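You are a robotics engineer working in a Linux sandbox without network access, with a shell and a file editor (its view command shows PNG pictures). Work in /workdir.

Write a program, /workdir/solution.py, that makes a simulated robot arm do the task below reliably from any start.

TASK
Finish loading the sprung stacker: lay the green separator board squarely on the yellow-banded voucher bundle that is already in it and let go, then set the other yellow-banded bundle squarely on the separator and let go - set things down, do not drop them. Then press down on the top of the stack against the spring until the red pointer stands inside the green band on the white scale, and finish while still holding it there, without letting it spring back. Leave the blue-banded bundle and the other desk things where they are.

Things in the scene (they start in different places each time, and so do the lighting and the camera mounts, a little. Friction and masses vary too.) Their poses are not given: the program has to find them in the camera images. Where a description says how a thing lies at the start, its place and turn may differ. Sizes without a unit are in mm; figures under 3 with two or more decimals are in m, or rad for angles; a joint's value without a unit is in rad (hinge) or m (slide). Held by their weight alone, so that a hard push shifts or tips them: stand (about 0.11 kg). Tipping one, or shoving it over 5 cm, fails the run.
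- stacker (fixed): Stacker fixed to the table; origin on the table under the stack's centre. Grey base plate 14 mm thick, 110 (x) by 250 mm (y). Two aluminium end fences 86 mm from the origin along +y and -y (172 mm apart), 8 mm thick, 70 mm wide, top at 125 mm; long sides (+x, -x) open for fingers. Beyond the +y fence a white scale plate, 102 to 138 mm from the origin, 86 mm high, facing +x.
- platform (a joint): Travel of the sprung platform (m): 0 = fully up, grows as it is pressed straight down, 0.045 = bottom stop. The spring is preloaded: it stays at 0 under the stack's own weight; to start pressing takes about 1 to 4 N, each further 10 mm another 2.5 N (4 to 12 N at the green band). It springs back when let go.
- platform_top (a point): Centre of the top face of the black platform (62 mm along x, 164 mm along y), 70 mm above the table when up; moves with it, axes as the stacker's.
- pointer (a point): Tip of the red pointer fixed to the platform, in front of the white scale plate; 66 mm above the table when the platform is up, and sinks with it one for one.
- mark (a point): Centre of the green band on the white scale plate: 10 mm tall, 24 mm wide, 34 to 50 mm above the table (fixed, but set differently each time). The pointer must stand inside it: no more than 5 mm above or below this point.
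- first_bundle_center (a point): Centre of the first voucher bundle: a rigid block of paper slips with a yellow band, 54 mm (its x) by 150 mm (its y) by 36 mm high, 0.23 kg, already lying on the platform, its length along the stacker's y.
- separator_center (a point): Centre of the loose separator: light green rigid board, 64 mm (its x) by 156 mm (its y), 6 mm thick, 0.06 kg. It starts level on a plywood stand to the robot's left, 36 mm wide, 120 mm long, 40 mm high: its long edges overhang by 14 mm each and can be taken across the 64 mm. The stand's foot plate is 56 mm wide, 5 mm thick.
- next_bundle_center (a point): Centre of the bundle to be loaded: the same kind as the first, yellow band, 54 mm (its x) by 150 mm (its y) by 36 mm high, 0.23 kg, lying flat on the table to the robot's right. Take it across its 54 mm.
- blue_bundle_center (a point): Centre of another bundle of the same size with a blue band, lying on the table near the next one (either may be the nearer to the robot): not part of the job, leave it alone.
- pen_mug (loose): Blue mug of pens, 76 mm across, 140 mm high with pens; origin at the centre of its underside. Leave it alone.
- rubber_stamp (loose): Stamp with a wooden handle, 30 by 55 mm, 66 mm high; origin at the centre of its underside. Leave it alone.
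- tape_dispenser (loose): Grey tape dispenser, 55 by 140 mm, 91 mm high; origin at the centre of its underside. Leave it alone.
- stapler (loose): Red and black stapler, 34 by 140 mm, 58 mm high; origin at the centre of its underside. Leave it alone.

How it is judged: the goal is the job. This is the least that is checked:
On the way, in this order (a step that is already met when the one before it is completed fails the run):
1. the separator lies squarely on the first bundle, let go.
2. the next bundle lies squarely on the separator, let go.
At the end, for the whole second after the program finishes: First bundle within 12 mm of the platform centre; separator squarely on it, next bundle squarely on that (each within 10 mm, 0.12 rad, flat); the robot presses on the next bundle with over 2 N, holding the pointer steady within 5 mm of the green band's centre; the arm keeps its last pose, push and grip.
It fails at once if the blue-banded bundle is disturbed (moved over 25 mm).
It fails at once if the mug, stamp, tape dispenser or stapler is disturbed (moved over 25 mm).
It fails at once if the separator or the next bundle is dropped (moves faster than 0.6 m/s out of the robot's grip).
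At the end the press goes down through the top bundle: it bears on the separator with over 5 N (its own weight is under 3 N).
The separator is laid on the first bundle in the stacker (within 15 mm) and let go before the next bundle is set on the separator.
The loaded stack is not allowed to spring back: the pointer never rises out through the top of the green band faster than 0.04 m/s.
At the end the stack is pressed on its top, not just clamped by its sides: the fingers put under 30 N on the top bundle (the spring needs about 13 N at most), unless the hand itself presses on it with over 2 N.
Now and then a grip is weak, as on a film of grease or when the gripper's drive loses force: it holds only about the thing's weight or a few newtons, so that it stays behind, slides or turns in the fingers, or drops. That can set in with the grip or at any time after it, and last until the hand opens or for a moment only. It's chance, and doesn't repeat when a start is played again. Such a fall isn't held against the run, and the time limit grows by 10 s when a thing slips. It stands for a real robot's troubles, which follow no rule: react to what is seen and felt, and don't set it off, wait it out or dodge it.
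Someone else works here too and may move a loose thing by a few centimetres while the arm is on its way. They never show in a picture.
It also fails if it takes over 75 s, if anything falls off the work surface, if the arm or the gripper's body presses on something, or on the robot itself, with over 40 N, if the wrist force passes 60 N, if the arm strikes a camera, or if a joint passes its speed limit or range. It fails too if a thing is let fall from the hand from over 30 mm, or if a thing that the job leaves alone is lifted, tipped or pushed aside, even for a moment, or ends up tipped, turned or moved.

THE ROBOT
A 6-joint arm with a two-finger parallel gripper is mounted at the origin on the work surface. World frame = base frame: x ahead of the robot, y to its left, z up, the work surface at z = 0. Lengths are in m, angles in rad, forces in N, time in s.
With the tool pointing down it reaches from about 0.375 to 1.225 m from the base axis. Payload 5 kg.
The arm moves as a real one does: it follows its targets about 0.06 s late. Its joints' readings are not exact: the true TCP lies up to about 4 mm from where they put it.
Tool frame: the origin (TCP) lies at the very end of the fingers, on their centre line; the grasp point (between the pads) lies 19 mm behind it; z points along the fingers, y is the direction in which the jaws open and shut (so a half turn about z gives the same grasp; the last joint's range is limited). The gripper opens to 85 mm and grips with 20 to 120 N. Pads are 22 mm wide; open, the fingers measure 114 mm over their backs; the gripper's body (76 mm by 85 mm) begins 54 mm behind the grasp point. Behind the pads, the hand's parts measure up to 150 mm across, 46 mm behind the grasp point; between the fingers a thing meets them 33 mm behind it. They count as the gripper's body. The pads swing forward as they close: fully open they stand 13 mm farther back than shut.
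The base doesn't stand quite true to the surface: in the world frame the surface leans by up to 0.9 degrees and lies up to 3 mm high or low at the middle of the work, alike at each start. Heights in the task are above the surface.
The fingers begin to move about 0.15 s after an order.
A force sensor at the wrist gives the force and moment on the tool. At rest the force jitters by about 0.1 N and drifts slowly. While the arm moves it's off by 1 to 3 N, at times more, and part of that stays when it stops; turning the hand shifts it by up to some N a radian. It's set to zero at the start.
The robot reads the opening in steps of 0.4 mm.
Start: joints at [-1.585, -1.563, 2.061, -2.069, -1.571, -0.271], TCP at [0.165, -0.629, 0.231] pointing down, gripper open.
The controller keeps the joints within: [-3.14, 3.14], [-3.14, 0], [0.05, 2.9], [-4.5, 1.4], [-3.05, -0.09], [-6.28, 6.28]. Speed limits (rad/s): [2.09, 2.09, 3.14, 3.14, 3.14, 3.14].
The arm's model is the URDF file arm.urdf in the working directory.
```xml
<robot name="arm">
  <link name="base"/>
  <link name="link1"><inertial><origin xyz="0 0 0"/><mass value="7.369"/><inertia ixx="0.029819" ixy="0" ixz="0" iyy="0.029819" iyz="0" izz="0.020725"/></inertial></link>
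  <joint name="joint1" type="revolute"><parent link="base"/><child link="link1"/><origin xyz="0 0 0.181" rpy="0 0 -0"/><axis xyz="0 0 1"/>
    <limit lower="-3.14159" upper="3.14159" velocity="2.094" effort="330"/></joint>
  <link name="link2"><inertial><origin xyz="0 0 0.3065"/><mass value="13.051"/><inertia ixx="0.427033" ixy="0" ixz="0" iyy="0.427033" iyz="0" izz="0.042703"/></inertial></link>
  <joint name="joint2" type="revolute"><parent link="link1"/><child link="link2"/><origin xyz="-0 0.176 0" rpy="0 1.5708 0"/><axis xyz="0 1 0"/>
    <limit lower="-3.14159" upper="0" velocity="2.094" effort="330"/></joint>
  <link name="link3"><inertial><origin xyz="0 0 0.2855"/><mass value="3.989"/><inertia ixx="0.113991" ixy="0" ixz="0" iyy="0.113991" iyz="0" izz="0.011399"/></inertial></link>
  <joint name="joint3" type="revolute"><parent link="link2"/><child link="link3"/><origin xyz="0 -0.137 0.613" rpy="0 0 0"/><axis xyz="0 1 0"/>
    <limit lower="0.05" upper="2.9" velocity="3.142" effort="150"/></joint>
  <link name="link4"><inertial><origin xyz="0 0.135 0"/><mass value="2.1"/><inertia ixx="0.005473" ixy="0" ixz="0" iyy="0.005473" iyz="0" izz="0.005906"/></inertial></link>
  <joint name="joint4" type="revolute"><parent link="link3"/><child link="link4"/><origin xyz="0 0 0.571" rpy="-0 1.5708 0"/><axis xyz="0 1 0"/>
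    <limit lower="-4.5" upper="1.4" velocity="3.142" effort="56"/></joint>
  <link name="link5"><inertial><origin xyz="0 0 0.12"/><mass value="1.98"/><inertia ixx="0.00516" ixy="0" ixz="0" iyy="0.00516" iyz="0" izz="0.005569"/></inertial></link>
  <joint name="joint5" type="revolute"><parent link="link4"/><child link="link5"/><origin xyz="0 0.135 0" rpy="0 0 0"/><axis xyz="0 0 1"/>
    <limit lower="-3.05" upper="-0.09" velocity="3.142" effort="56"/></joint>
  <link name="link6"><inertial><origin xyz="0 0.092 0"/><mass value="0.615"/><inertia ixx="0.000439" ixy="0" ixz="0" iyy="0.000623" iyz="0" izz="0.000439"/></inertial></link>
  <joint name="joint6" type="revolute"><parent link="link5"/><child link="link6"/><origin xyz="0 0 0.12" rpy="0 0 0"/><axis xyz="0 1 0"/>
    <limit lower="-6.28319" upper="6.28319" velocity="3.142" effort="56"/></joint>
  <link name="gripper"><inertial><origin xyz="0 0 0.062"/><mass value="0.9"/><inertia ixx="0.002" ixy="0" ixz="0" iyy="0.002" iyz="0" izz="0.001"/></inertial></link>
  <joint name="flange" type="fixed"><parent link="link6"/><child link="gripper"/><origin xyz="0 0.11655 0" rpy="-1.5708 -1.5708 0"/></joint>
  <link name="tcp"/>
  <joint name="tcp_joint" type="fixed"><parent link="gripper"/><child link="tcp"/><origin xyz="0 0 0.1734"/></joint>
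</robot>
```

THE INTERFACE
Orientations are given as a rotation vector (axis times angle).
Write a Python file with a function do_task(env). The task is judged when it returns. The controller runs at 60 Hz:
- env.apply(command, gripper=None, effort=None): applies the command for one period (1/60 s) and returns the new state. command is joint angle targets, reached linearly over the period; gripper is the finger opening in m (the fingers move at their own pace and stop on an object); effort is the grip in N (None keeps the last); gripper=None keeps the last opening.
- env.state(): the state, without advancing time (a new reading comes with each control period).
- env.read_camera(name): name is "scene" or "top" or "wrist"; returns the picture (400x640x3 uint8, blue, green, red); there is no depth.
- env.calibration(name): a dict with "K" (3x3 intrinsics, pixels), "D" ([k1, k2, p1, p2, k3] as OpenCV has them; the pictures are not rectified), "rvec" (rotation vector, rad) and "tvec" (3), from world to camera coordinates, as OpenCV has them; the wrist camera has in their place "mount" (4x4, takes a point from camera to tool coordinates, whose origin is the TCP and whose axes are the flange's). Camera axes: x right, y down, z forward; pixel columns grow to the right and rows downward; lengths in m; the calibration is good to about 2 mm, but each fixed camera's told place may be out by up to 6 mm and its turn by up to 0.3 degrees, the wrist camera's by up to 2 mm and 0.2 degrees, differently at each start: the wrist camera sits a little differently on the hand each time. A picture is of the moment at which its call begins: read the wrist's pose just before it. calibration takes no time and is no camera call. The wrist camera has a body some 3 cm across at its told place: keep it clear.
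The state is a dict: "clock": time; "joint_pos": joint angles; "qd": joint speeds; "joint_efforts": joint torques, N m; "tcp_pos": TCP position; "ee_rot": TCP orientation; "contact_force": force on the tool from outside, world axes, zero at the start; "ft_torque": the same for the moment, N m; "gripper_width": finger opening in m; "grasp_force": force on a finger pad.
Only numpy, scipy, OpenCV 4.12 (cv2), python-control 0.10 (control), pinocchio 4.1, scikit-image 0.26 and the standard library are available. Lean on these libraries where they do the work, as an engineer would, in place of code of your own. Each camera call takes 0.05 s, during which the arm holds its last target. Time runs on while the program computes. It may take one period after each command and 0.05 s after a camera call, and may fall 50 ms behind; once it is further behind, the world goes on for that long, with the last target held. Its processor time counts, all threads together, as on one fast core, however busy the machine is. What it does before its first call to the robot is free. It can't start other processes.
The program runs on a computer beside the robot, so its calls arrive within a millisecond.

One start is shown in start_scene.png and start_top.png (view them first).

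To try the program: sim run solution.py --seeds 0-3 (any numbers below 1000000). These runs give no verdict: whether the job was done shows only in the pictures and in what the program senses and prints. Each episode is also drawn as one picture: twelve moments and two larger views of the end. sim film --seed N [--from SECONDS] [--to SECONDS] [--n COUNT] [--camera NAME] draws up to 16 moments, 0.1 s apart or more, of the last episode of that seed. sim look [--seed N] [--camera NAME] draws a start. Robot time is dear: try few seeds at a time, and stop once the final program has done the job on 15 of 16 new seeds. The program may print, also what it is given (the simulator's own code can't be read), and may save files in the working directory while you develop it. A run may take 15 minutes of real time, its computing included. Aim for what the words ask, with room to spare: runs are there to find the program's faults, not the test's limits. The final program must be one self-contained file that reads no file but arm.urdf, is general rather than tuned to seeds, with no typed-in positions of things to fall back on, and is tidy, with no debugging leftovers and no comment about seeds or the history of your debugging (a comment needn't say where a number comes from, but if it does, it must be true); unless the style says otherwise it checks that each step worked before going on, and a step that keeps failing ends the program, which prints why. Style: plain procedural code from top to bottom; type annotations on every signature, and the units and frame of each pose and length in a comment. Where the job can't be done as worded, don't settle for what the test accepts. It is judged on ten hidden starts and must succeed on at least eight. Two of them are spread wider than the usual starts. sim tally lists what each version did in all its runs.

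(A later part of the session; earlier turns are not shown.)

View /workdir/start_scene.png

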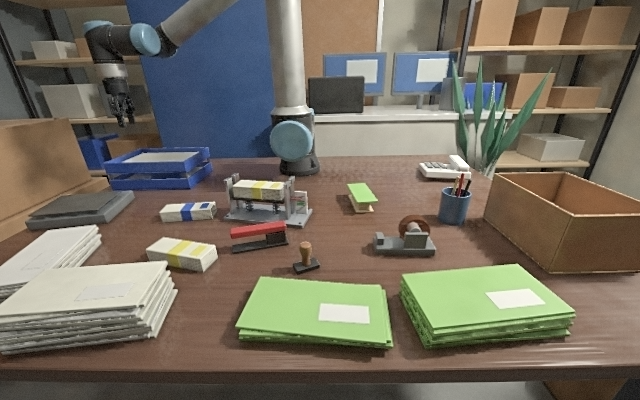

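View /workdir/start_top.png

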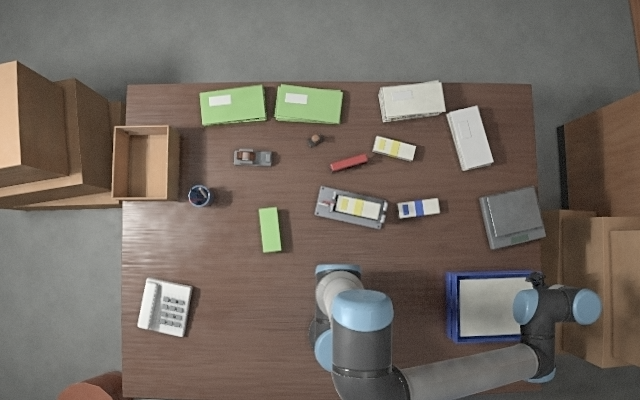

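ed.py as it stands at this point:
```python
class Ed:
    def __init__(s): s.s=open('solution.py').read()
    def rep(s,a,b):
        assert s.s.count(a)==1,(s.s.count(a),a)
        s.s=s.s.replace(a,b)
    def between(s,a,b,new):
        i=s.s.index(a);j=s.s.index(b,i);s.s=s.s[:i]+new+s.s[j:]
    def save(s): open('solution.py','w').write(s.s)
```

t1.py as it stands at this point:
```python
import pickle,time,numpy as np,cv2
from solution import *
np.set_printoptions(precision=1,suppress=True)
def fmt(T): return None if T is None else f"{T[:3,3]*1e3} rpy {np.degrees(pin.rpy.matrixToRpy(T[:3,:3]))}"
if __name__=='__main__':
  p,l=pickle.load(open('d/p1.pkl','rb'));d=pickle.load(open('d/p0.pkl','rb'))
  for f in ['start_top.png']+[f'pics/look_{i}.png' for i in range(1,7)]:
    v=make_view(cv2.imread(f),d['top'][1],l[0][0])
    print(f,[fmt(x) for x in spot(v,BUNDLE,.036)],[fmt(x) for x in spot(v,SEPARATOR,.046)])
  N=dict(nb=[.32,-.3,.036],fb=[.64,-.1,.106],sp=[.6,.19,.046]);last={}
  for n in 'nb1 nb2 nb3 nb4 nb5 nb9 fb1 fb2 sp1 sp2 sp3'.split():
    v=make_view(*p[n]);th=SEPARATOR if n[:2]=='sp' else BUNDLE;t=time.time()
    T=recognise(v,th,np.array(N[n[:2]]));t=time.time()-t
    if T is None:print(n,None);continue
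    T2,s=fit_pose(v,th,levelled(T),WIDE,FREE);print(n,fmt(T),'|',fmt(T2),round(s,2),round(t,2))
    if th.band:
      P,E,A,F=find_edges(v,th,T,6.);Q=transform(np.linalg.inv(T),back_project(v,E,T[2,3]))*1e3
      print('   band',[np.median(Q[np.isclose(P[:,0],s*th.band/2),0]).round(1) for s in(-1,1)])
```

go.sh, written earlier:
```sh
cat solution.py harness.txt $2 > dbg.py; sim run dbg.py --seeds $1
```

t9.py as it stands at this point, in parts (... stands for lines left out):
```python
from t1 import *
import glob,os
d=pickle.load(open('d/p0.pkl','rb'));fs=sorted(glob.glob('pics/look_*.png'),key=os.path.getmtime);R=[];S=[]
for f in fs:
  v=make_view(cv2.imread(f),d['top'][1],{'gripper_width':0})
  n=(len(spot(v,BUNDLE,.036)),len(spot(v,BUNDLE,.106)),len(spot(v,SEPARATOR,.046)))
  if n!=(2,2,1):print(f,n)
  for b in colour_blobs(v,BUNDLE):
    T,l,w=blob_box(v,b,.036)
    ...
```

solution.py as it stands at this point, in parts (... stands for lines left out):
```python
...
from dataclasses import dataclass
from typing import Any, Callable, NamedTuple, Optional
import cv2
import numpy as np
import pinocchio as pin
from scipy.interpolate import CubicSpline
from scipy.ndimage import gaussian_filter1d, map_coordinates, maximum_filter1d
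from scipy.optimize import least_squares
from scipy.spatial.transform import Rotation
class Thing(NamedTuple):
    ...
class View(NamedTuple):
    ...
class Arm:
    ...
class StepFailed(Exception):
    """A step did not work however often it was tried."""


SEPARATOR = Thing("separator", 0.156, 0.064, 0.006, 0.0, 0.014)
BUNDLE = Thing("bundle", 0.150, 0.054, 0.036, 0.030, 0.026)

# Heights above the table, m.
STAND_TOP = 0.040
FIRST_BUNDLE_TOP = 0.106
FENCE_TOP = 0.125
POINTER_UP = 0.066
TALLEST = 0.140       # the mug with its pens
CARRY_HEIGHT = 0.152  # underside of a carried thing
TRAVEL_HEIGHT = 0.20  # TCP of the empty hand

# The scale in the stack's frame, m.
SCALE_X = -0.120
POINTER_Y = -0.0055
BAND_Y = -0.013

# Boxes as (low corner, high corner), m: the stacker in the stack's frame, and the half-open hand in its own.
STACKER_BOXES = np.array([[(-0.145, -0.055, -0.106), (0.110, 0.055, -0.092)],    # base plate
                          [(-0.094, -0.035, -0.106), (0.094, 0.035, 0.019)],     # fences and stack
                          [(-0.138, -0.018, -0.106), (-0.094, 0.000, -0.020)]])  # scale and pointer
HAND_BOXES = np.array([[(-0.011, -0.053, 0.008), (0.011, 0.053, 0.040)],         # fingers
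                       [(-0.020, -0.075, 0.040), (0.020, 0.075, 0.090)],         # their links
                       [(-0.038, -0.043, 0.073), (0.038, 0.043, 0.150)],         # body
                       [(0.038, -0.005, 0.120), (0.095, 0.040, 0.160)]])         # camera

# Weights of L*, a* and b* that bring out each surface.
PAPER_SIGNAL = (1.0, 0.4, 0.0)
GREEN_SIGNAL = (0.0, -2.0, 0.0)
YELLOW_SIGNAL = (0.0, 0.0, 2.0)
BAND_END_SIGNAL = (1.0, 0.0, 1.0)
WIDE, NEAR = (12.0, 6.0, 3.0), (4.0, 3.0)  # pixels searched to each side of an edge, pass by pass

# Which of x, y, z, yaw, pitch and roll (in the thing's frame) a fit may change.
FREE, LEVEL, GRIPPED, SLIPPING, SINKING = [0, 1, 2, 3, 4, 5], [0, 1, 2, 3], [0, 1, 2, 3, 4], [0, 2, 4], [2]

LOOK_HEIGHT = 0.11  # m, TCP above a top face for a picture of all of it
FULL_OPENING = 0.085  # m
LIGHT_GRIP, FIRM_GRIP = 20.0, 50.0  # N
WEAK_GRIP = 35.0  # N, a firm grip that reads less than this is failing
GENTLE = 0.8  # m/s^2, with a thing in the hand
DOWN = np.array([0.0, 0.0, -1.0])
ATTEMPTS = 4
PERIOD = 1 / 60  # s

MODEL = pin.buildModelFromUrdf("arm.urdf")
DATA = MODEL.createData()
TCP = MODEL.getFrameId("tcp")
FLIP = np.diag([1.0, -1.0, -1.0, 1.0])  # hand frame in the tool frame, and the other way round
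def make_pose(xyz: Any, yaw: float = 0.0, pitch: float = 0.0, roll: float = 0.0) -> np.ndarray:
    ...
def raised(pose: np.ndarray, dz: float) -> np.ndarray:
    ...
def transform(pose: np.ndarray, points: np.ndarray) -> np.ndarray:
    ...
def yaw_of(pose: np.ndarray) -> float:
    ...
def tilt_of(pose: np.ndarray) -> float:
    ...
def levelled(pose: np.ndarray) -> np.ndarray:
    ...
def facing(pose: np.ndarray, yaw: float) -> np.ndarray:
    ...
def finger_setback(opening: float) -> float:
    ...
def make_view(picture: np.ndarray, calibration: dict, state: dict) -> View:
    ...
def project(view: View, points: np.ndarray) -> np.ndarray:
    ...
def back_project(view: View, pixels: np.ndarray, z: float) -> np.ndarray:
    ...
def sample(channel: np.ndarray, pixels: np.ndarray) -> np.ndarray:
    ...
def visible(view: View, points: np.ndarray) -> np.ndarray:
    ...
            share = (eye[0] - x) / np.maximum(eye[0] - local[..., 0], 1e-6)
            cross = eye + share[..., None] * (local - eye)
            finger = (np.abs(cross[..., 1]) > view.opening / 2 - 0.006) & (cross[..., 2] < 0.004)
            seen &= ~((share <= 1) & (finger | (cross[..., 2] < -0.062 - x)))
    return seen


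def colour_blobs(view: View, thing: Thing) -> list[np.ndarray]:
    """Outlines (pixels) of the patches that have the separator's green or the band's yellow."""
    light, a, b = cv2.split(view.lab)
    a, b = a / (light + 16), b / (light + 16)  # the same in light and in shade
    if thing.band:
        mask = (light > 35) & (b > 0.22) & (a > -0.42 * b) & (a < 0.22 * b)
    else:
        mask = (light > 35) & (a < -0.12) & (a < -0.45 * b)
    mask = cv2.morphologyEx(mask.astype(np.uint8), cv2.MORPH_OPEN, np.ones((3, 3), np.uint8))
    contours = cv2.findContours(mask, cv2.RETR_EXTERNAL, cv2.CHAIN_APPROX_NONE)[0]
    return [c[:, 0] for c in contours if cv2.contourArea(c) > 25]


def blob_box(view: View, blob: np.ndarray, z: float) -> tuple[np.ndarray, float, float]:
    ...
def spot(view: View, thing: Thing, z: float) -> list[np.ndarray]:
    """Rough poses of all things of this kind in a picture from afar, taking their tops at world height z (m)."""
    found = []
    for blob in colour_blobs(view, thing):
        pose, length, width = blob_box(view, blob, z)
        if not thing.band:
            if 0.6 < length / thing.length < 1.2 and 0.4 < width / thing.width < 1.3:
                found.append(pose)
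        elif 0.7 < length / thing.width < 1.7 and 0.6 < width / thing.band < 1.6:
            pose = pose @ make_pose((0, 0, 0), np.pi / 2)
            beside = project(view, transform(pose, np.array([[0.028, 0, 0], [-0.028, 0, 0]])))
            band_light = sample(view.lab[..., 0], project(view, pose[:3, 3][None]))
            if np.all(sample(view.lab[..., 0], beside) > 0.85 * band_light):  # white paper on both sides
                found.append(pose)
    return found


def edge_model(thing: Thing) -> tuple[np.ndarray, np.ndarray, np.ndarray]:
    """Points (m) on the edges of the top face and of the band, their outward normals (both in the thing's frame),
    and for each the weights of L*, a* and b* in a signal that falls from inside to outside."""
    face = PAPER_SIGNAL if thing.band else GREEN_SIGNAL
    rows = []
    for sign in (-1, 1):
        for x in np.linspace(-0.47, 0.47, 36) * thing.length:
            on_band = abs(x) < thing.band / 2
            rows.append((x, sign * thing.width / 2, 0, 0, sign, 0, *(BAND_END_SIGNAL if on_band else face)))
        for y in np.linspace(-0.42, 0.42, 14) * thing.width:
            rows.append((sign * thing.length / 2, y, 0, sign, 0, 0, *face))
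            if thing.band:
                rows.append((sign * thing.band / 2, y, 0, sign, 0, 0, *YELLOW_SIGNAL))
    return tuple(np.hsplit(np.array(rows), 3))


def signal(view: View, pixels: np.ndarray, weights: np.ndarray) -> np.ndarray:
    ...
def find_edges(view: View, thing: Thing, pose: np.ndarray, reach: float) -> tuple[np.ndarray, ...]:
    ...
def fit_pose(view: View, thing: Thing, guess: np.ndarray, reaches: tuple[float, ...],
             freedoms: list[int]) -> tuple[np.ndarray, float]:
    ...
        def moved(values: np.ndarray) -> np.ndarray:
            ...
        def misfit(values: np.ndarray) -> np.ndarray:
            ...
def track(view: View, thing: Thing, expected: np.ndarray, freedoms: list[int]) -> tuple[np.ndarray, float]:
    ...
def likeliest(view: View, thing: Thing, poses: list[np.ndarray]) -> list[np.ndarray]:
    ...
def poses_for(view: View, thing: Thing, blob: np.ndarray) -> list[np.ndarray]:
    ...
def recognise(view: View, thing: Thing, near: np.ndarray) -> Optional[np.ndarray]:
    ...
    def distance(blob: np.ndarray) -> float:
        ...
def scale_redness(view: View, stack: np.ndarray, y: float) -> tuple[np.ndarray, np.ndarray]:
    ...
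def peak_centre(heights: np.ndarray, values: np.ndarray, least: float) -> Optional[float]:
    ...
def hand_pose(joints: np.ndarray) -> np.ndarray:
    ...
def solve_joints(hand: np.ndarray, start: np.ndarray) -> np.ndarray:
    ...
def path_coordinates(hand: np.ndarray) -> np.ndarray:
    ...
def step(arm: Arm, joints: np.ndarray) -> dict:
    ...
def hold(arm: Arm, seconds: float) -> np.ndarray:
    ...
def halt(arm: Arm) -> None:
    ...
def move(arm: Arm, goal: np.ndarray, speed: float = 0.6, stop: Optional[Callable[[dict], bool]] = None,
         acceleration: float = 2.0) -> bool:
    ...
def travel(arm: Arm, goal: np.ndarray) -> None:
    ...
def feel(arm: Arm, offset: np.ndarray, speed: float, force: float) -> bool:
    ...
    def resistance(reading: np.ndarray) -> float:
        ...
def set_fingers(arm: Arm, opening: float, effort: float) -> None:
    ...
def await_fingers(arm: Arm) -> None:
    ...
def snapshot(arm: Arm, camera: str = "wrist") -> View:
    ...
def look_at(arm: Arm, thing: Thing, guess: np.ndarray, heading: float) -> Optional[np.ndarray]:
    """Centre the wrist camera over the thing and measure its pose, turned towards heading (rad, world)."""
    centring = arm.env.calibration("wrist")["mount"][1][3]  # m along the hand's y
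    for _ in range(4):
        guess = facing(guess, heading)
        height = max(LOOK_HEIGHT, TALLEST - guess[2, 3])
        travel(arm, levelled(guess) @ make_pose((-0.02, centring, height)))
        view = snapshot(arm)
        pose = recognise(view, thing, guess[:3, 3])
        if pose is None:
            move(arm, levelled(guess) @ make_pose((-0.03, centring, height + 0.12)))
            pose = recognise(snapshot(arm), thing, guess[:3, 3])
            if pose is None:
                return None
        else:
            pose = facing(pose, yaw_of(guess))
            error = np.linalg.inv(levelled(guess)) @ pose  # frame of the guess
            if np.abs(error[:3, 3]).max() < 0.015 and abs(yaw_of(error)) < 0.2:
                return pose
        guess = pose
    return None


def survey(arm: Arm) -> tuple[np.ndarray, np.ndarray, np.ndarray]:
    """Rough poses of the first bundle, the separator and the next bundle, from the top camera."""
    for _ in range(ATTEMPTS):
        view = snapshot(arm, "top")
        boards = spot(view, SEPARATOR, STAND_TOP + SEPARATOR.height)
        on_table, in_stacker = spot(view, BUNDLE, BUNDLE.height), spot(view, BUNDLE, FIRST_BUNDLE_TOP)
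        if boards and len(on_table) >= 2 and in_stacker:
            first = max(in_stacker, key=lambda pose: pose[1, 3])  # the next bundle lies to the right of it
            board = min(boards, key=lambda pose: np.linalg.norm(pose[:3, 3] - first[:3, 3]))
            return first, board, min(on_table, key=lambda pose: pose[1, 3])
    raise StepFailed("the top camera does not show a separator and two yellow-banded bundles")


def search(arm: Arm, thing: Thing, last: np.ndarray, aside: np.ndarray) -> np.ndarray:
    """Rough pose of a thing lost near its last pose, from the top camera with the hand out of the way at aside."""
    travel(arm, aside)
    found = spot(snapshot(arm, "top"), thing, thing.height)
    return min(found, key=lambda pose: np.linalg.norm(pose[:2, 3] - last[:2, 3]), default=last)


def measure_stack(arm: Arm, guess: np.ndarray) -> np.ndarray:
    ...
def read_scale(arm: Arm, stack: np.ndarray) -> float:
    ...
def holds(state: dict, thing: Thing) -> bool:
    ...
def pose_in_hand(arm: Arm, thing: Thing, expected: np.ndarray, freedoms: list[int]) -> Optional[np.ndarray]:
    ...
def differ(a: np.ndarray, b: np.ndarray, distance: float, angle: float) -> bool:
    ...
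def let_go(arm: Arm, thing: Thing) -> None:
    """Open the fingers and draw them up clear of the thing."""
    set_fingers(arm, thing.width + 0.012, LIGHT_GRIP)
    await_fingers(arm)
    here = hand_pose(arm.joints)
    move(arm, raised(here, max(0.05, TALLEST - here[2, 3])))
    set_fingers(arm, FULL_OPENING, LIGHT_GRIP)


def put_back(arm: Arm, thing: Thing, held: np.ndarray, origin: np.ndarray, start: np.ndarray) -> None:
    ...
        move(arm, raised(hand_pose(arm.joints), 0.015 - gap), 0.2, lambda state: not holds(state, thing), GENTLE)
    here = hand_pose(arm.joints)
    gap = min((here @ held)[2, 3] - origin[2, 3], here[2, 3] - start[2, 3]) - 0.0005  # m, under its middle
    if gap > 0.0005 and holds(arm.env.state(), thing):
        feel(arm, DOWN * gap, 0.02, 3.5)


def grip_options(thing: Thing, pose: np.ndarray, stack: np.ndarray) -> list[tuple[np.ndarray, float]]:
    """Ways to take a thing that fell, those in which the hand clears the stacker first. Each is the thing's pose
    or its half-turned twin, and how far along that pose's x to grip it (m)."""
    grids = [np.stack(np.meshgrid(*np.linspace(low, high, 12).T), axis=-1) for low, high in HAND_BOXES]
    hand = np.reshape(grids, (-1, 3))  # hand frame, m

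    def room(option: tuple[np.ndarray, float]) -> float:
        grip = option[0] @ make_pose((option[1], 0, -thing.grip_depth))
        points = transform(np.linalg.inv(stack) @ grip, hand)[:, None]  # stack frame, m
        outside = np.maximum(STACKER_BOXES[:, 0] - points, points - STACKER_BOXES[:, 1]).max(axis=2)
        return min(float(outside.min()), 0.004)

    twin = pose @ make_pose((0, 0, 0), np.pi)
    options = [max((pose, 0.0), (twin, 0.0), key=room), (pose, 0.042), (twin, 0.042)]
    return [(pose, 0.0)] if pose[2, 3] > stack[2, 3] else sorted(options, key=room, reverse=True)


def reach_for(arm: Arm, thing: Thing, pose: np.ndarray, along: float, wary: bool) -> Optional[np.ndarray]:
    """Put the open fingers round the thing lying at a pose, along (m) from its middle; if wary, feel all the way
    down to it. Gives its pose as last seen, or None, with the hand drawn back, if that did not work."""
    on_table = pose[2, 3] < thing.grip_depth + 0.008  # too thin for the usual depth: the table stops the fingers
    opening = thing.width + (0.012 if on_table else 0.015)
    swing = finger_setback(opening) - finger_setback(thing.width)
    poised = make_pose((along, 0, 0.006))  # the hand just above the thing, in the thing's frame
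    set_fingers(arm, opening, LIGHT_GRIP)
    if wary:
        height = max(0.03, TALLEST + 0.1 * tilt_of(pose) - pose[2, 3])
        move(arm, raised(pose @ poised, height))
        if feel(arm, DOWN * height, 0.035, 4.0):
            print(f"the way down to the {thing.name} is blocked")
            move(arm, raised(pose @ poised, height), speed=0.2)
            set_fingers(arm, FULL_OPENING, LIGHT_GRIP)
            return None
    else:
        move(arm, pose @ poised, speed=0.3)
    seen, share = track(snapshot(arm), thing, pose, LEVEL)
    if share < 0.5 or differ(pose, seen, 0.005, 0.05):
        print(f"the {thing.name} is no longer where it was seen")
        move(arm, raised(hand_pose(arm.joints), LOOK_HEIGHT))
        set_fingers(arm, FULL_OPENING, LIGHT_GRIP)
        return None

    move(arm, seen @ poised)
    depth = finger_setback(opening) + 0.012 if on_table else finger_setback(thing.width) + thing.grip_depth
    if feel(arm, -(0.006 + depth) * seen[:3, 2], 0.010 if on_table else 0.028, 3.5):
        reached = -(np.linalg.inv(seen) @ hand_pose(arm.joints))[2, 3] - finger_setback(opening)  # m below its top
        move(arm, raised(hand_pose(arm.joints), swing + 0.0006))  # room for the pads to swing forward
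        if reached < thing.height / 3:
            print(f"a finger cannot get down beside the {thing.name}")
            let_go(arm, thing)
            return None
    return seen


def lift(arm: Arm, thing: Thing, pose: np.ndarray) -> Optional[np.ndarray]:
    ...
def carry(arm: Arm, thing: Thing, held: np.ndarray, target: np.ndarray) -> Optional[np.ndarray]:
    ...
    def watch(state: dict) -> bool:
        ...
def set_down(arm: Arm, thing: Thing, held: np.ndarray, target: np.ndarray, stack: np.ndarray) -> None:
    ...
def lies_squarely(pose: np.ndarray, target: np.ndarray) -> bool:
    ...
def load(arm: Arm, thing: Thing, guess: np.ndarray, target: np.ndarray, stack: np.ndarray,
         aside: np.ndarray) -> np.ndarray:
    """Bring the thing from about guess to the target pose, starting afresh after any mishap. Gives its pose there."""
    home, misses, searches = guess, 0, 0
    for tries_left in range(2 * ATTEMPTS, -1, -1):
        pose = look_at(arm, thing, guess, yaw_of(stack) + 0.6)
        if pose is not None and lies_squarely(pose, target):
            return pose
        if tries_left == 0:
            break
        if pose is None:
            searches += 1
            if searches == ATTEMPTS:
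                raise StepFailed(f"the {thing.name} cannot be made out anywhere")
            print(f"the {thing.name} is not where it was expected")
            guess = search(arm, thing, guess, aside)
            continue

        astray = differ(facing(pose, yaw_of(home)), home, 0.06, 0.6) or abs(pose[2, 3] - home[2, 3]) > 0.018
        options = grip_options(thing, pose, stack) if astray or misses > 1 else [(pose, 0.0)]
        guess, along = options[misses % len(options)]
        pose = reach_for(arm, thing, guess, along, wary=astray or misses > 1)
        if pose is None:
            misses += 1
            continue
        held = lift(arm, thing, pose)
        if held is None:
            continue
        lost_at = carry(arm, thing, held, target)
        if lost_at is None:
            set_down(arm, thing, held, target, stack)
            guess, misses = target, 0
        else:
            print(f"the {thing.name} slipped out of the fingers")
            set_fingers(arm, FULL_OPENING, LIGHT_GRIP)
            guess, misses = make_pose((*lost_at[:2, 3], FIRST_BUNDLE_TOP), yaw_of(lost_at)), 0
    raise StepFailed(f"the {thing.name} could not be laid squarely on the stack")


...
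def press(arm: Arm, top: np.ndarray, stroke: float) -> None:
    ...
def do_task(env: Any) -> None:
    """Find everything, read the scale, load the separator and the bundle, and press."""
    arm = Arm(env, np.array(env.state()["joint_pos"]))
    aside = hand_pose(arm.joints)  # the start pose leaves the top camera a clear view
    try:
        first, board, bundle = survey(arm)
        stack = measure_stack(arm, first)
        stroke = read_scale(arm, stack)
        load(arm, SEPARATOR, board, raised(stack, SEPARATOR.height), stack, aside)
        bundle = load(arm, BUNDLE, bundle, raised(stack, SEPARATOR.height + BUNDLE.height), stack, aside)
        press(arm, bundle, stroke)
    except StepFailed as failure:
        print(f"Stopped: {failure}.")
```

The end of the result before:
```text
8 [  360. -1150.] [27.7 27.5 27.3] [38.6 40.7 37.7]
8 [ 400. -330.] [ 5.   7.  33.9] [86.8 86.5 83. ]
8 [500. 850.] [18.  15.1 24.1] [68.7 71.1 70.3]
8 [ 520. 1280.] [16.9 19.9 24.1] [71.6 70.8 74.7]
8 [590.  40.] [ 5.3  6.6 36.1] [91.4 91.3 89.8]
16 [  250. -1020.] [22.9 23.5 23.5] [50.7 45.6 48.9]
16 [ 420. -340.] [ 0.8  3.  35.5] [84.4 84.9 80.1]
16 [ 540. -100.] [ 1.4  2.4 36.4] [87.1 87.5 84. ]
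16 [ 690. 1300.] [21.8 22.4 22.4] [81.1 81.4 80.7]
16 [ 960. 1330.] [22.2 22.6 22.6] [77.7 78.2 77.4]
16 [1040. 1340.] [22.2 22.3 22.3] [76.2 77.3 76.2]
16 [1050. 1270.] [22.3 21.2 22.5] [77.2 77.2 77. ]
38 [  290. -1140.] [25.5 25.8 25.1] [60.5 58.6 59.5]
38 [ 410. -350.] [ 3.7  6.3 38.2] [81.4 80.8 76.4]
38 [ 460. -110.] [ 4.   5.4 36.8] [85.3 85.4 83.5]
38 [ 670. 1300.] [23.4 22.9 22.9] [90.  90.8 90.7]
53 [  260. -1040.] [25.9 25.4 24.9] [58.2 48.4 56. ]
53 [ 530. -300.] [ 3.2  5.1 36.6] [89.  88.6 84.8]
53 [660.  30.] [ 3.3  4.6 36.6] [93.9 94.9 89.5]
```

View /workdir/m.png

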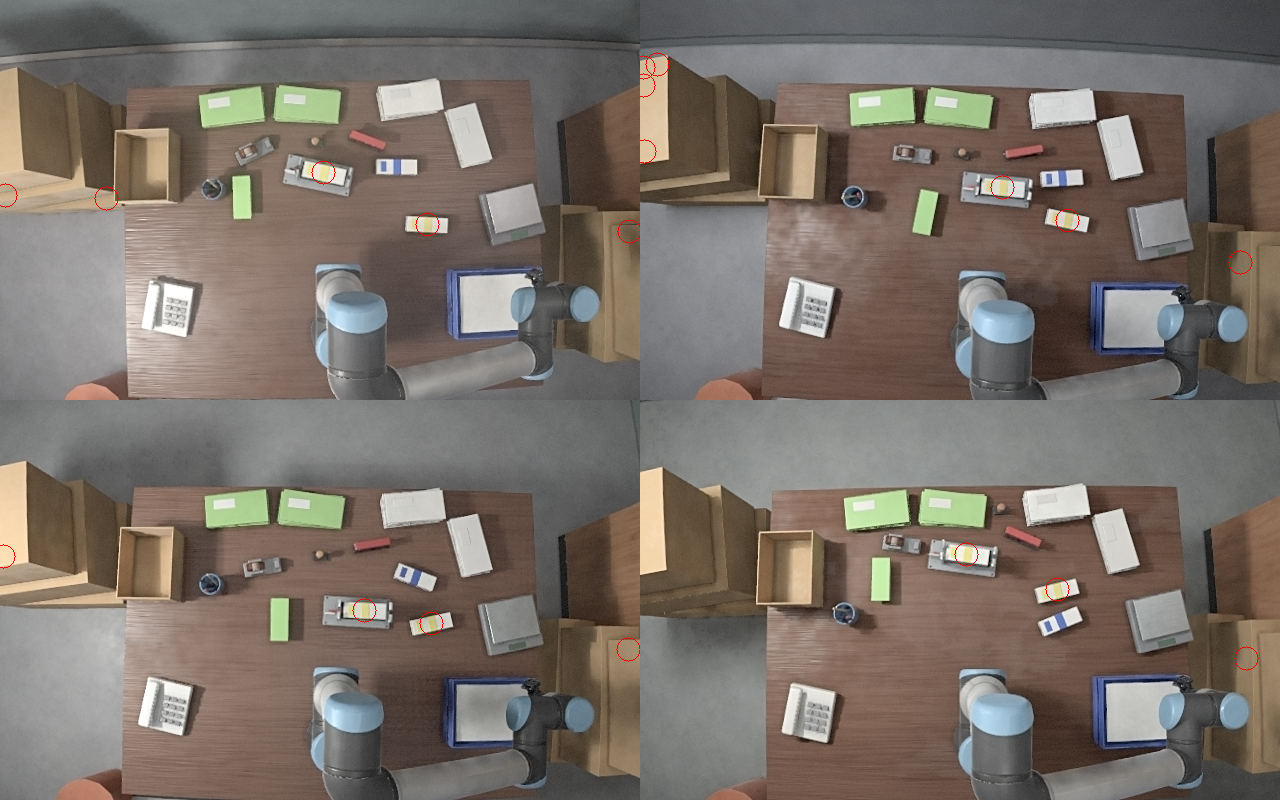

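```bash
cd /workdir; python3 - <<'E'
from ed import *
e=Ed()
e.between("            beside = project","                found.append(pose)\n    return found",'''            pixels = project(view, transform(pose, np.array([[0, 0, 0], [0.028, 0, 0], [-0.028, 0, 0]])))
            light, yellow = sample(view.lab[..., 0], pixels), sample(view.lab[..., 2], pixels)
            if np.all(light[1:] > 0.8 * light[0]) and np.all(yellow[1:] < 0.5 * yellow[0]):  # paper on both sides
''')
e.save()
E
python3 - <<'E'
from t1 import *
import glob,os
d=pickle.load(open('d/p0.pkl','rb'));fs=sorted(glob.glob('pics/look_*.png'),key=os.path.getmtime);out=[];R=[]
for s,f in enumerate(fs,100):
  im=cv2.imread(f);v=make_view(im,d['top'][1],{'gripper_width':0})
  n=(len(spot(v,BUNDLE,.036)),len(spot(v,BUNDLE,.106)),len(spot(v,SEPARATOR,.046)))
  if n!=(2,2,1):print(f,n)
  for b in colour_blobs(v,BUNDLE):
    T,l,w=blob_box(v,b,.036)
    if any(np.allclose(T[:3,3],P[:3,3]) for P in spot(v,BUNDLE,.036)):R.append((l/.054,w/.03))
  T=facing(spot(v,SEPARATOR,.046)[0],0)
  Y,X=np.meshgrid(np.arange(160,-160,-1.5),np.arange(160,-160,-1.5));u=project(v,transform(T,np.dstack([X,Y,X*0+45])/1e3)).astype('float32')
  o=cv2.remap(im,u[...,0],u[...,1],cv2.INTER_CUBIC);cv2.rectangle(o,(107-50,107-13),(107+50,107+13),(0,0,255));cv2.putText(o,str(s),(2,14),0,.5,(0,255,255));out.append(o)
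print(np.min(R,0)*100,np.max(R,0)*100)
cv2.imwrite('m.png',np.vstack([np.hstack(out[i:i+8]) for i in range(0,48,8)]))
E
```

View /workdir/m.png

```text
[87. 63.] [114.5  89.1]
```

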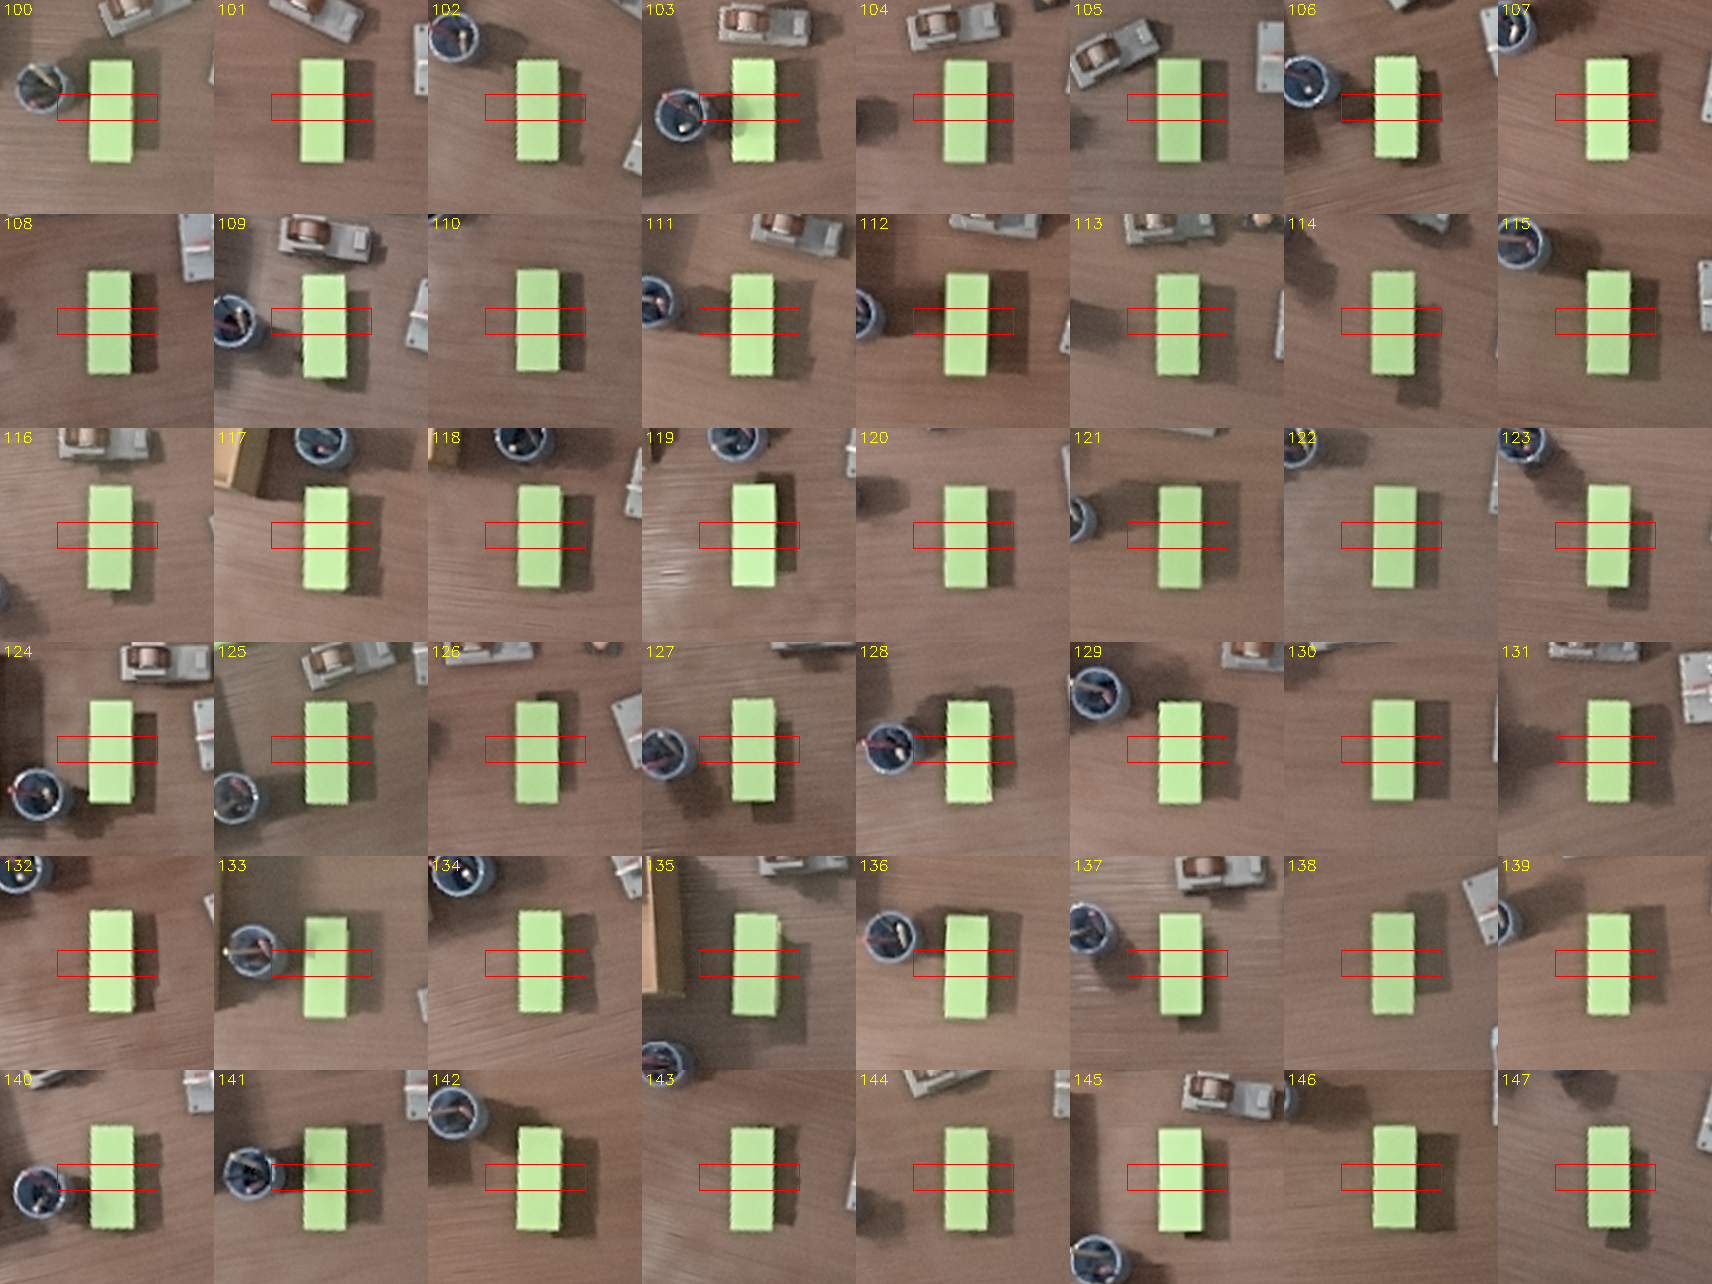

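```bash
cd /workdir; python3 - <<'E'
from ed import *
e=Ed()
e.rep("0.7 < length / thing.width < 1.7 and 0.6 < width / thing.band < 1.6","0.68 < length / thing.width < 1.7 and 0.4 < width / thing.band < 1.6")
e.between("HAND_BOXES = ","# Weights of",'''HAND_BOXES = np.array([[(-0.011, -0.053, 0.008), (0.011, 0.053, 0.040)],         # fingers
                       [(-0.014, -0.071, 0.040), (0.014, 0.071, 0.120)],         # their links
                       [(-0.038, -0.043, 0.073), (0.038, 0.043, 0.150)],         # body
                       [(0.038, -0.005, 0.120), (0.095, 0.040, 0.160)]])         # camera
MUG_RADIUS = 0.038  # m

''')
e.rep('''    mask = cv2.morphologyEx(mask.astype(np.uint8), cv2.MORPH_OPEN, np.ones((3, 3), np.uint8))
    contours = cv2.findContours(mask, cv2.RETR_EXTERNAL, cv2.CHAIN_APPROX_NONE)[0]
    return [c[:, 0] for c in contours if cv2.contourArea(c) > 25]
''','''    return outlines(mask)
''')
e.rep('''def colour_blobs''','''def outlines(mask: np.ndarray) -> list[np.ndarray]:
    """Outlines (pixels) of a mask's patches, without the specks."""
    mask = cv2.morphologyEx(mask.astype(np.uint8), cv2.MORPH_OPEN, np.ones((3, 3), np.uint8))
    contours = cv2.findContours(mask, cv2.RETR_EXTERNAL, cv2.CHAIN_APPROX_NONE)[0]
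    return [c[:, 0] for c in contours if cv2.contourArea(c) > 25]


def colour_blobs''')
e.rep('''def edge_model''','''def spot_mug(view: View, board: np.ndarray) -> np.ndarray:
    """World position (m) of the mug if it is near the separator, whose pose is board: the middle of the bluest
    mug-sized disc there. Otherwise an empty array; the result has one row per mug."""
    steps = np.arange(-0.2, 0.2, 0.002)
    ground = transform(board, np.dstack([*np.meshgrid(steps, steps), np.zeros((len(steps),) * 2)]))
    pixels = project(view, ground)
    blue = -sample(view.lab[..., 2], pixels) / (sample(view.lab[..., 0], pixels) + 16)
    disc = cv2.getStructuringElement(cv2.MORPH_ELLIPSE, (round(MUG_RADIUS / 0.001) + 1,) * 2).astype(np.float32)
    _, bluest, _, (column, row) = cv2.minMaxLoc(cv2.filter2D(blue - np.median(blue), -1, disc / disc.sum()))
    return ground[row, column][None] if bluest > 0.12 else np.empty((0, 3))


def edge_model''')
e.save()
E
python3 - <<'E'
from t1 import *
import glob,os
d=pickle.load(open('d/p0.pkl','rb'));fs=sorted(glob.glob('pics/look_*.png'),key=os.path.getmtime);out=[]
for s,f in enumerate(fs,100):
  im=cv2.imread(f);v=make_view(im,d['top'][1],{'gripper_width':0})
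  n=(len(spot(v,BUNDLE,.036)),len(spot(v,BUNDLE,.106)),len(spot(v,SEPARATOR,.046)))
  if n!=(2,2,1):print(f,n)
  T=facing(spot(v,SEPARATOR,.046)[0],0);m=spot_mug(v,T)
  Y,X=np.meshgrid(np.arange(160,-160,-1.5),np.arange(160,-160,-1.5));u=project(v,transform(T,np.dstack([X,Y,X*0+45])/1e3)).astype('float32')
  o=cv2.remap(im,u[...,0],u[...,1],cv2.INTER_CUBIC)
  for p in transform(np.linalg.inv(T),m)*1e3:
    cv2.circle(o,(int((160-p[1])/1.5),int((160-p[0])/1.5)),25,(0,0,255));cv2.putText(o,'%d,%d'%tuple(p[:2]),(100,205),0,.5,(0,255,255))
  cv2.putText(o,str(s),(2,14),0,.5,(0,255,255));out.append(o)
cv2.imwrite('m.png',np.vstack([np.hstack(out[i:i+8]) for i in range(0,48,8)]))
E
```

View /workdir/m.png

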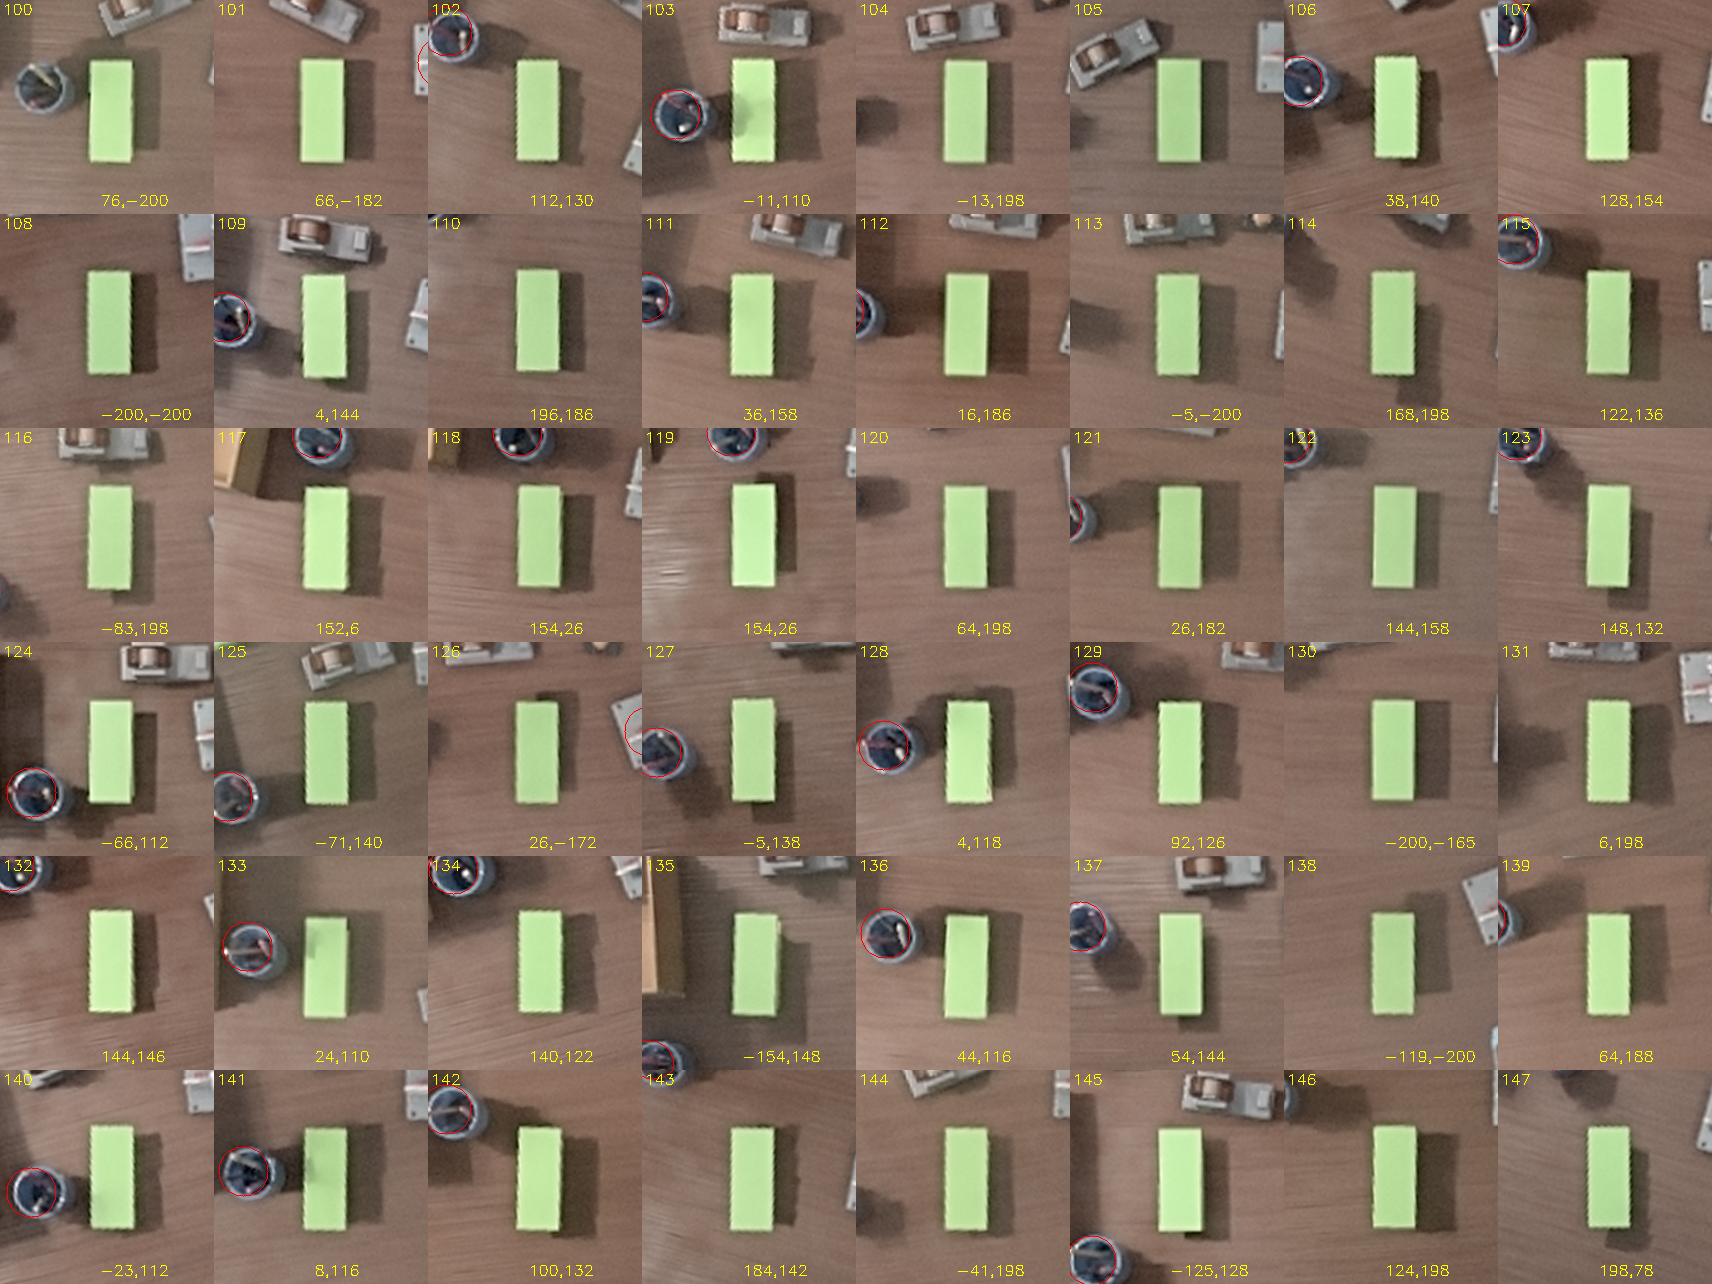

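```bash
cd /workdir; python3 - <<'E'
from ed import *
e=Ed()
e.between("def spot_mug","def edge_model",'''def spot_mug(view: View, board: np.ndarray) -> Optional[np.ndarray]:
    """World point (m) at the middle of the mug's mouth if it stands close beside the separator (pose board),
    found as a mug-sized disc that is bluer than the table."""
    x, y = np.meshgrid(*[np.arange(-0.2, 0.2, 0.002)] * 2)  # separator's frame, m
    points = transform(board, np.dstack([x, y, np.full_like(x, MUG_RIM - STAND_TOP - SEPARATOR.height)]))
    pixels = project(view, points)
    blue = -sample(view.lab[..., 2], pixels) / (sample(view.lab[..., 0], pixels) + 16)
    disc = cv2.getStructuringElement(cv2.MORPH_ELLIPSE, (round(MUG_RADIUS / 0.001) + 1,) * 2).astype(np.float32)
    score = cv2.filter2D(blue - np.median(blue), -1, disc / disc.sum())
    beside = (np.abs(x) < 0.09) & (np.abs(y) > 0.07) & (np.abs(y) < 0.135)
    return points[beside][np.argmax(score[beside])] if score[beside].max() > 0.1 else None


''')
e.rep("STAND_TOP = 0.040\n","STAND_TOP = 0.040\nMUG_RIM = 0.095\n")
e.rep("    return outlines(mask)\n",'''    mask = cv2.morphologyEx(mask.astype(np.uint8), cv2.MORPH_OPEN, np.ones((3, 3), np.uint8))
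    contours = cv2.findContours(mask, cv2.RETR_EXTERNAL, cv2.CHAIN_APPROX_NONE)[0]
    return [c[:, 0] for c in contours if cv2.contourArea(c) > 25]
''')
e.between("def outlines","def colour_blobs","")
e.rep('''-> tuple[np.ndarray, np.ndarray, np.ndarray]:
    """Rough poses of the first bundle, the separator and the next bundle, from the top camera."""''','''-> tuple[np.ndarray, np.ndarray, np.ndarray, Optional[np.ndarray]]:
    """From the top camera: rough poses of the first bundle, the separator and the next bundle, and the mug's
    world position (m) if it is close to the separator."""''')
e.rep("min(on_table, key=lambda pose: pose[1, 3])","min(on_table, key=lambda pose: pose[1, 3]), spot_mug(view, board)")
e.between("def grip_options","    grids =",'''def grip_options(thing: Thing, pose: np.ndarray, stack: np.ndarray,
                 mug: Optional[np.ndarray]) -> list[tuple[np.ndarray, float]]:
    """Ways to take a thing, those in which the hand clears the stacker and the mug (world point, m) first.
    Each is the thing's pose or its half-turned twin, and how far along that pose's x to grip it (m)."""
''')
e.between("        grip = option[0]","    twin = pose",'''        points = transform(option[0] @ make_pose((option[1], 0, -thing.grip_depth)), hand)  # world frame, m
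        local = transform(np.linalg.inv(stack), points)[:, None]  # stack frame, m
        gaps = [ENOUGH_ROOM, np.maximum(STACKER_BOXES[:, 0] - local, local - STACKER_BOXES[:, 1]).max(axis=2).min()]
        if mug is not None:
            gaps.append(np.linalg.norm(points[points[:, 2] < TALLEST, :2] - mug[:2], axis=1).min() - MUG_RADIUS)
        return float(min(gaps))

''')
e.rep("MUG_RADIUS = 0.038  # m\n","MUG_RADIUS = 0.038  # m\nENOUGH_ROOM = 0.007  # m, between the hand and its neighbours\n")
e.rep("    opening = thing.width + (0.012 if on_table else 0.015)\n","    opening = thing.width + FINGER_PLAY\n")
e.rep("thing.width + 0.012, LIGHT","thing.width + FINGER_PLAY, LIGHT")
e.rep("FULL_OPENING = 0.085  # m\n","FULL_OPENING = 0.085  # m\nFINGER_PLAY = 0.012  # m, how much wider than a thing the fingers open to pass it\n")
e.between("    if wary:\n        height","    seen, share = track(snapshot(arm), thing, pose",'''    height = max(0.03, TALLEST + 0.1 * tilt_of(pose) - pose[2, 3])
    move(arm, raised(pose @ poised, height))
    if not wary:
        move(arm, pose @ poised, speed=0.3)
    elif feel(arm, DOWN * height, 0.035, 4.0):
        print(f"the way down to the {thing.name} is blocked")
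        move(arm, raised(pose @ poised, height), speed=0.2)
        set_fingers(arm, FULL_OPENING, LIGHT_GRIP)
        return None
''')
e.rep("""         aside: np.ndarray) -> np.ndarray:
    \"\"\"Bring the thing from about guess to the target pose, starting afresh after any mishap. Gives its pose there.\"\"\"""","""         mug: Optional[np.ndarray], aside: np.ndarray) -> np.ndarray:
    \"\"\"Bring the thing from about the pose guess to the target pose, starting afresh after any mishap, and give its
    pose there. mug: world point (m) to keep clear of; aside: hand pose that leaves the top camera its view.\"\"\"""")
e.between("        options = grip_options(thing, pose, stack) if","        if pose is None:\n            misses",'''        options = grip_options(thing, pose, stack, mug)
        guess, along = options[misses % len(options) if astray else misses // 2 % len(options)]
        pose = reach_for(arm, thing, guess, along, wary=astray or misses > 1)
''')
e.rep("first, board, bundle = survey","first, board, bundle, mug = survey")
e.s=e.s.replace("stack, aside)\n        bundle","stack, mug, aside)\n        bundle").replace("BUNDLE.height), stack, aside)","BUNDLE.height), stack, mug, aside)")
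e.rep("        guess, along = options[misses % len(options) if astray else misses // 2 % len(options)]\n","        choice = misses if astray else misses // 2  # in its own place, a first miss only means it was moved\n        guess, along = options[choice % len(options)]\n")
e.rep("  # the start pose leaves the top camera a clear view","")
e.save()
E
python3 - <<'E'
from t1 import *
import glob,os
d=pickle.load(open('d/p0.pkl','rb'));fs=sorted(glob.glob('pics/look_*.png'),key=os.path.getmtime)
for s,f in enumerate(fs,100):
  v=make_view(cv2.imread(f),d['top'][1],{'gripper_width':0})
  S=facing(max(spot(v,BUNDLE,.106),key=lambda p:p[1,3]),-1.57);B=facing(min(spot(v,BUNDLE,.036),key=lambda p:p[1,3]),yaw_of(S)+.6)
  T=facing(spot(v,SEPARATOR,.046)[0],yaw_of(S)+.6);m=spot_mug(v,T)
  o=grip_options(SEPARATOR,T,S,m)[0];ob=grip_options(BUNDLE,B,S,m)[0];a=(o[0] is not T,o[1]);b=(ob[0] is not B,ob[1])
  if m is not None or any(a) or any(b):print(s,None if m is None else transform(np.linalg.inv(T),m)*1e3,a,b)
E
awk 'length>120{print FILENAME": "FNR}' solution.py; python3 -m pyflakes solution.py; sh go.sh 100,103,141 | grep -v drawn
```

```text
100 [26. 96. 49.] (True, 0.042) (False, 0.0)
102 [ 88. 118.  49.] (False, 0.0) (False, 0.0)
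103 [-16.  98.  49.] (False, 0.042) (False, 0.0)
106 [ 36. 126.  49.] (False, 0.0) (False, 0.0)
107 [ 88. 134.  49.] (False, 0.0) (False, 0.0)
108 [  88. -134.   49.] (False, 0.0) (False, 0.0)
109 [ -4. 132.  49.] (False, 0.0) (False, 0.0)
111 [ 28. 134.  49.] (False, 0.0) (False, 0.0)
112 [  8. 134.  49.] (False, 0.0) (False, 0.0)
115 [ 88. 124.  49.] (False, 0.0) (False, 0.0)
121 [ 20. 134.  49.] (False, 0.0) (False, 0.0)
124 [-70. 100.  49.] (False, 0.0) (False, 0.0)
125 [-74. 128.  49.] (False, 0.0) (False, 0.0)
126 [  40. -134.   49.] (False, 0.0) (False, 0.0)
127 [ -8. 124.  49.] (False, 0.0) (False, 0.0)
128 [  2. 106.  49.] (True, 0.042) (False, 0.0)
129 [ 84. 118.  49.] (False, 0.0) (False, 0.0)
131 [  88. -134.   49.] (False, 0.0) (False, 0.0)
133 [18. 98. 49.] (True, 0.042) (False, 0.0)
134 [ 88. 108.  49.] (False, 0.0) (False, 0.0)
136 [ 40. 106.  49.] (True, 0.042) (False, 0.0)
137 [ 50. 134.  49.] (False, 0.0) (False, 0.0)
138 [  88. -134.   49.] (False, 0.0) (False, 0.0)
139 [ 56. 134.  49.] (False, 0.0) (False, 0.0)
140 [-24.  98.  49.] (False, 0.042) (False, 0.0)
141 [  6. 104.  49.] (True, 0.042) (False, 0.0)
142 [ 88. 120.  49.] (False, 0.0) (False, 0.0)
145 [-90. 114.  49.] (False, 0.0) (False, 0.0)
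seed 100: ran (38.5 s, 0.67 s of it while the program computed)
  peaks (forces smoothed over 0.04 s; joint_speed as a share of its limit): {'wrist_N': 10.77, 'joint_speed': 0.65}
  printed:
    holding the stack 20.0 mm down with 8.0 N
    3.1 measure_stack [578.8  35.3 103.2] [   0.    0. -103.]
    5.1 read_scale 0.01999571154013792
    20.2 load [580.1  35.4 109.1] [   0.     0.  -103.5]
    33.1 load [578.6  35.1 145.7] [   0.    0. -103.]
    scene camera: pointer sank 20.4, stands 1.7 mm above band centre
    log 915137 t 37.0
seed 103: ran (41.31 s, 0.96 s of it while the program computed)
  peaks (forces smoothed over 0.04 s; joint_speed as a share of its limit): {'wrist_N': 10.31, 'joint_speed': 0.57}; upsets: ['next_bundle was moved 18 mm at 1.7 s']
  printed:
    the bundle did not come up firmly with the hand
    holding the stack 28.9 mm down with 8.9 N
    3.0 measure_stack [589.5  -4.5 103.4] [  0.    0.  -78.6]
    5.0 read_scale 0.028876996515070502
    17.7 load [590.5  -4.7 108.2] [  0.    0.  -78.5]
    35.4 load [589.2  -4.3 145.9] [  0.    0.  -78.6]
    scene camera: pointer sank 27.7, stands 0.2 mm above band centre
    log 512462 t 39.9
seed 141: ran (40.25 s, 0.7 s of it while the program computed)
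  peaks (forces smoothed over 0.04 s; joint_speed as a share of its limit): {'wrist_N': 10.42, 'joint_speed': 0.65}; upsets: ['next_bundle was moved 33 mm at 21.6 s']
  printed:
    holding the stack 27.3 mm down with 9.3 N
    3.2 measure_stack [590.7  54.4 104.9] [  0.    0.  -98.7]
    5.2 read_scale 0.027285383197838797
    20.6 load [591.5  53.7 110.3] [  0.   0. -99.]
    34.3 load [590.6  54.5 147.4] [  0.    0.  -98.7]
    scene camera: pointer sank 27.2, stands 1.0 mm above band centre
    log 601303 t 38.8
3 run
```

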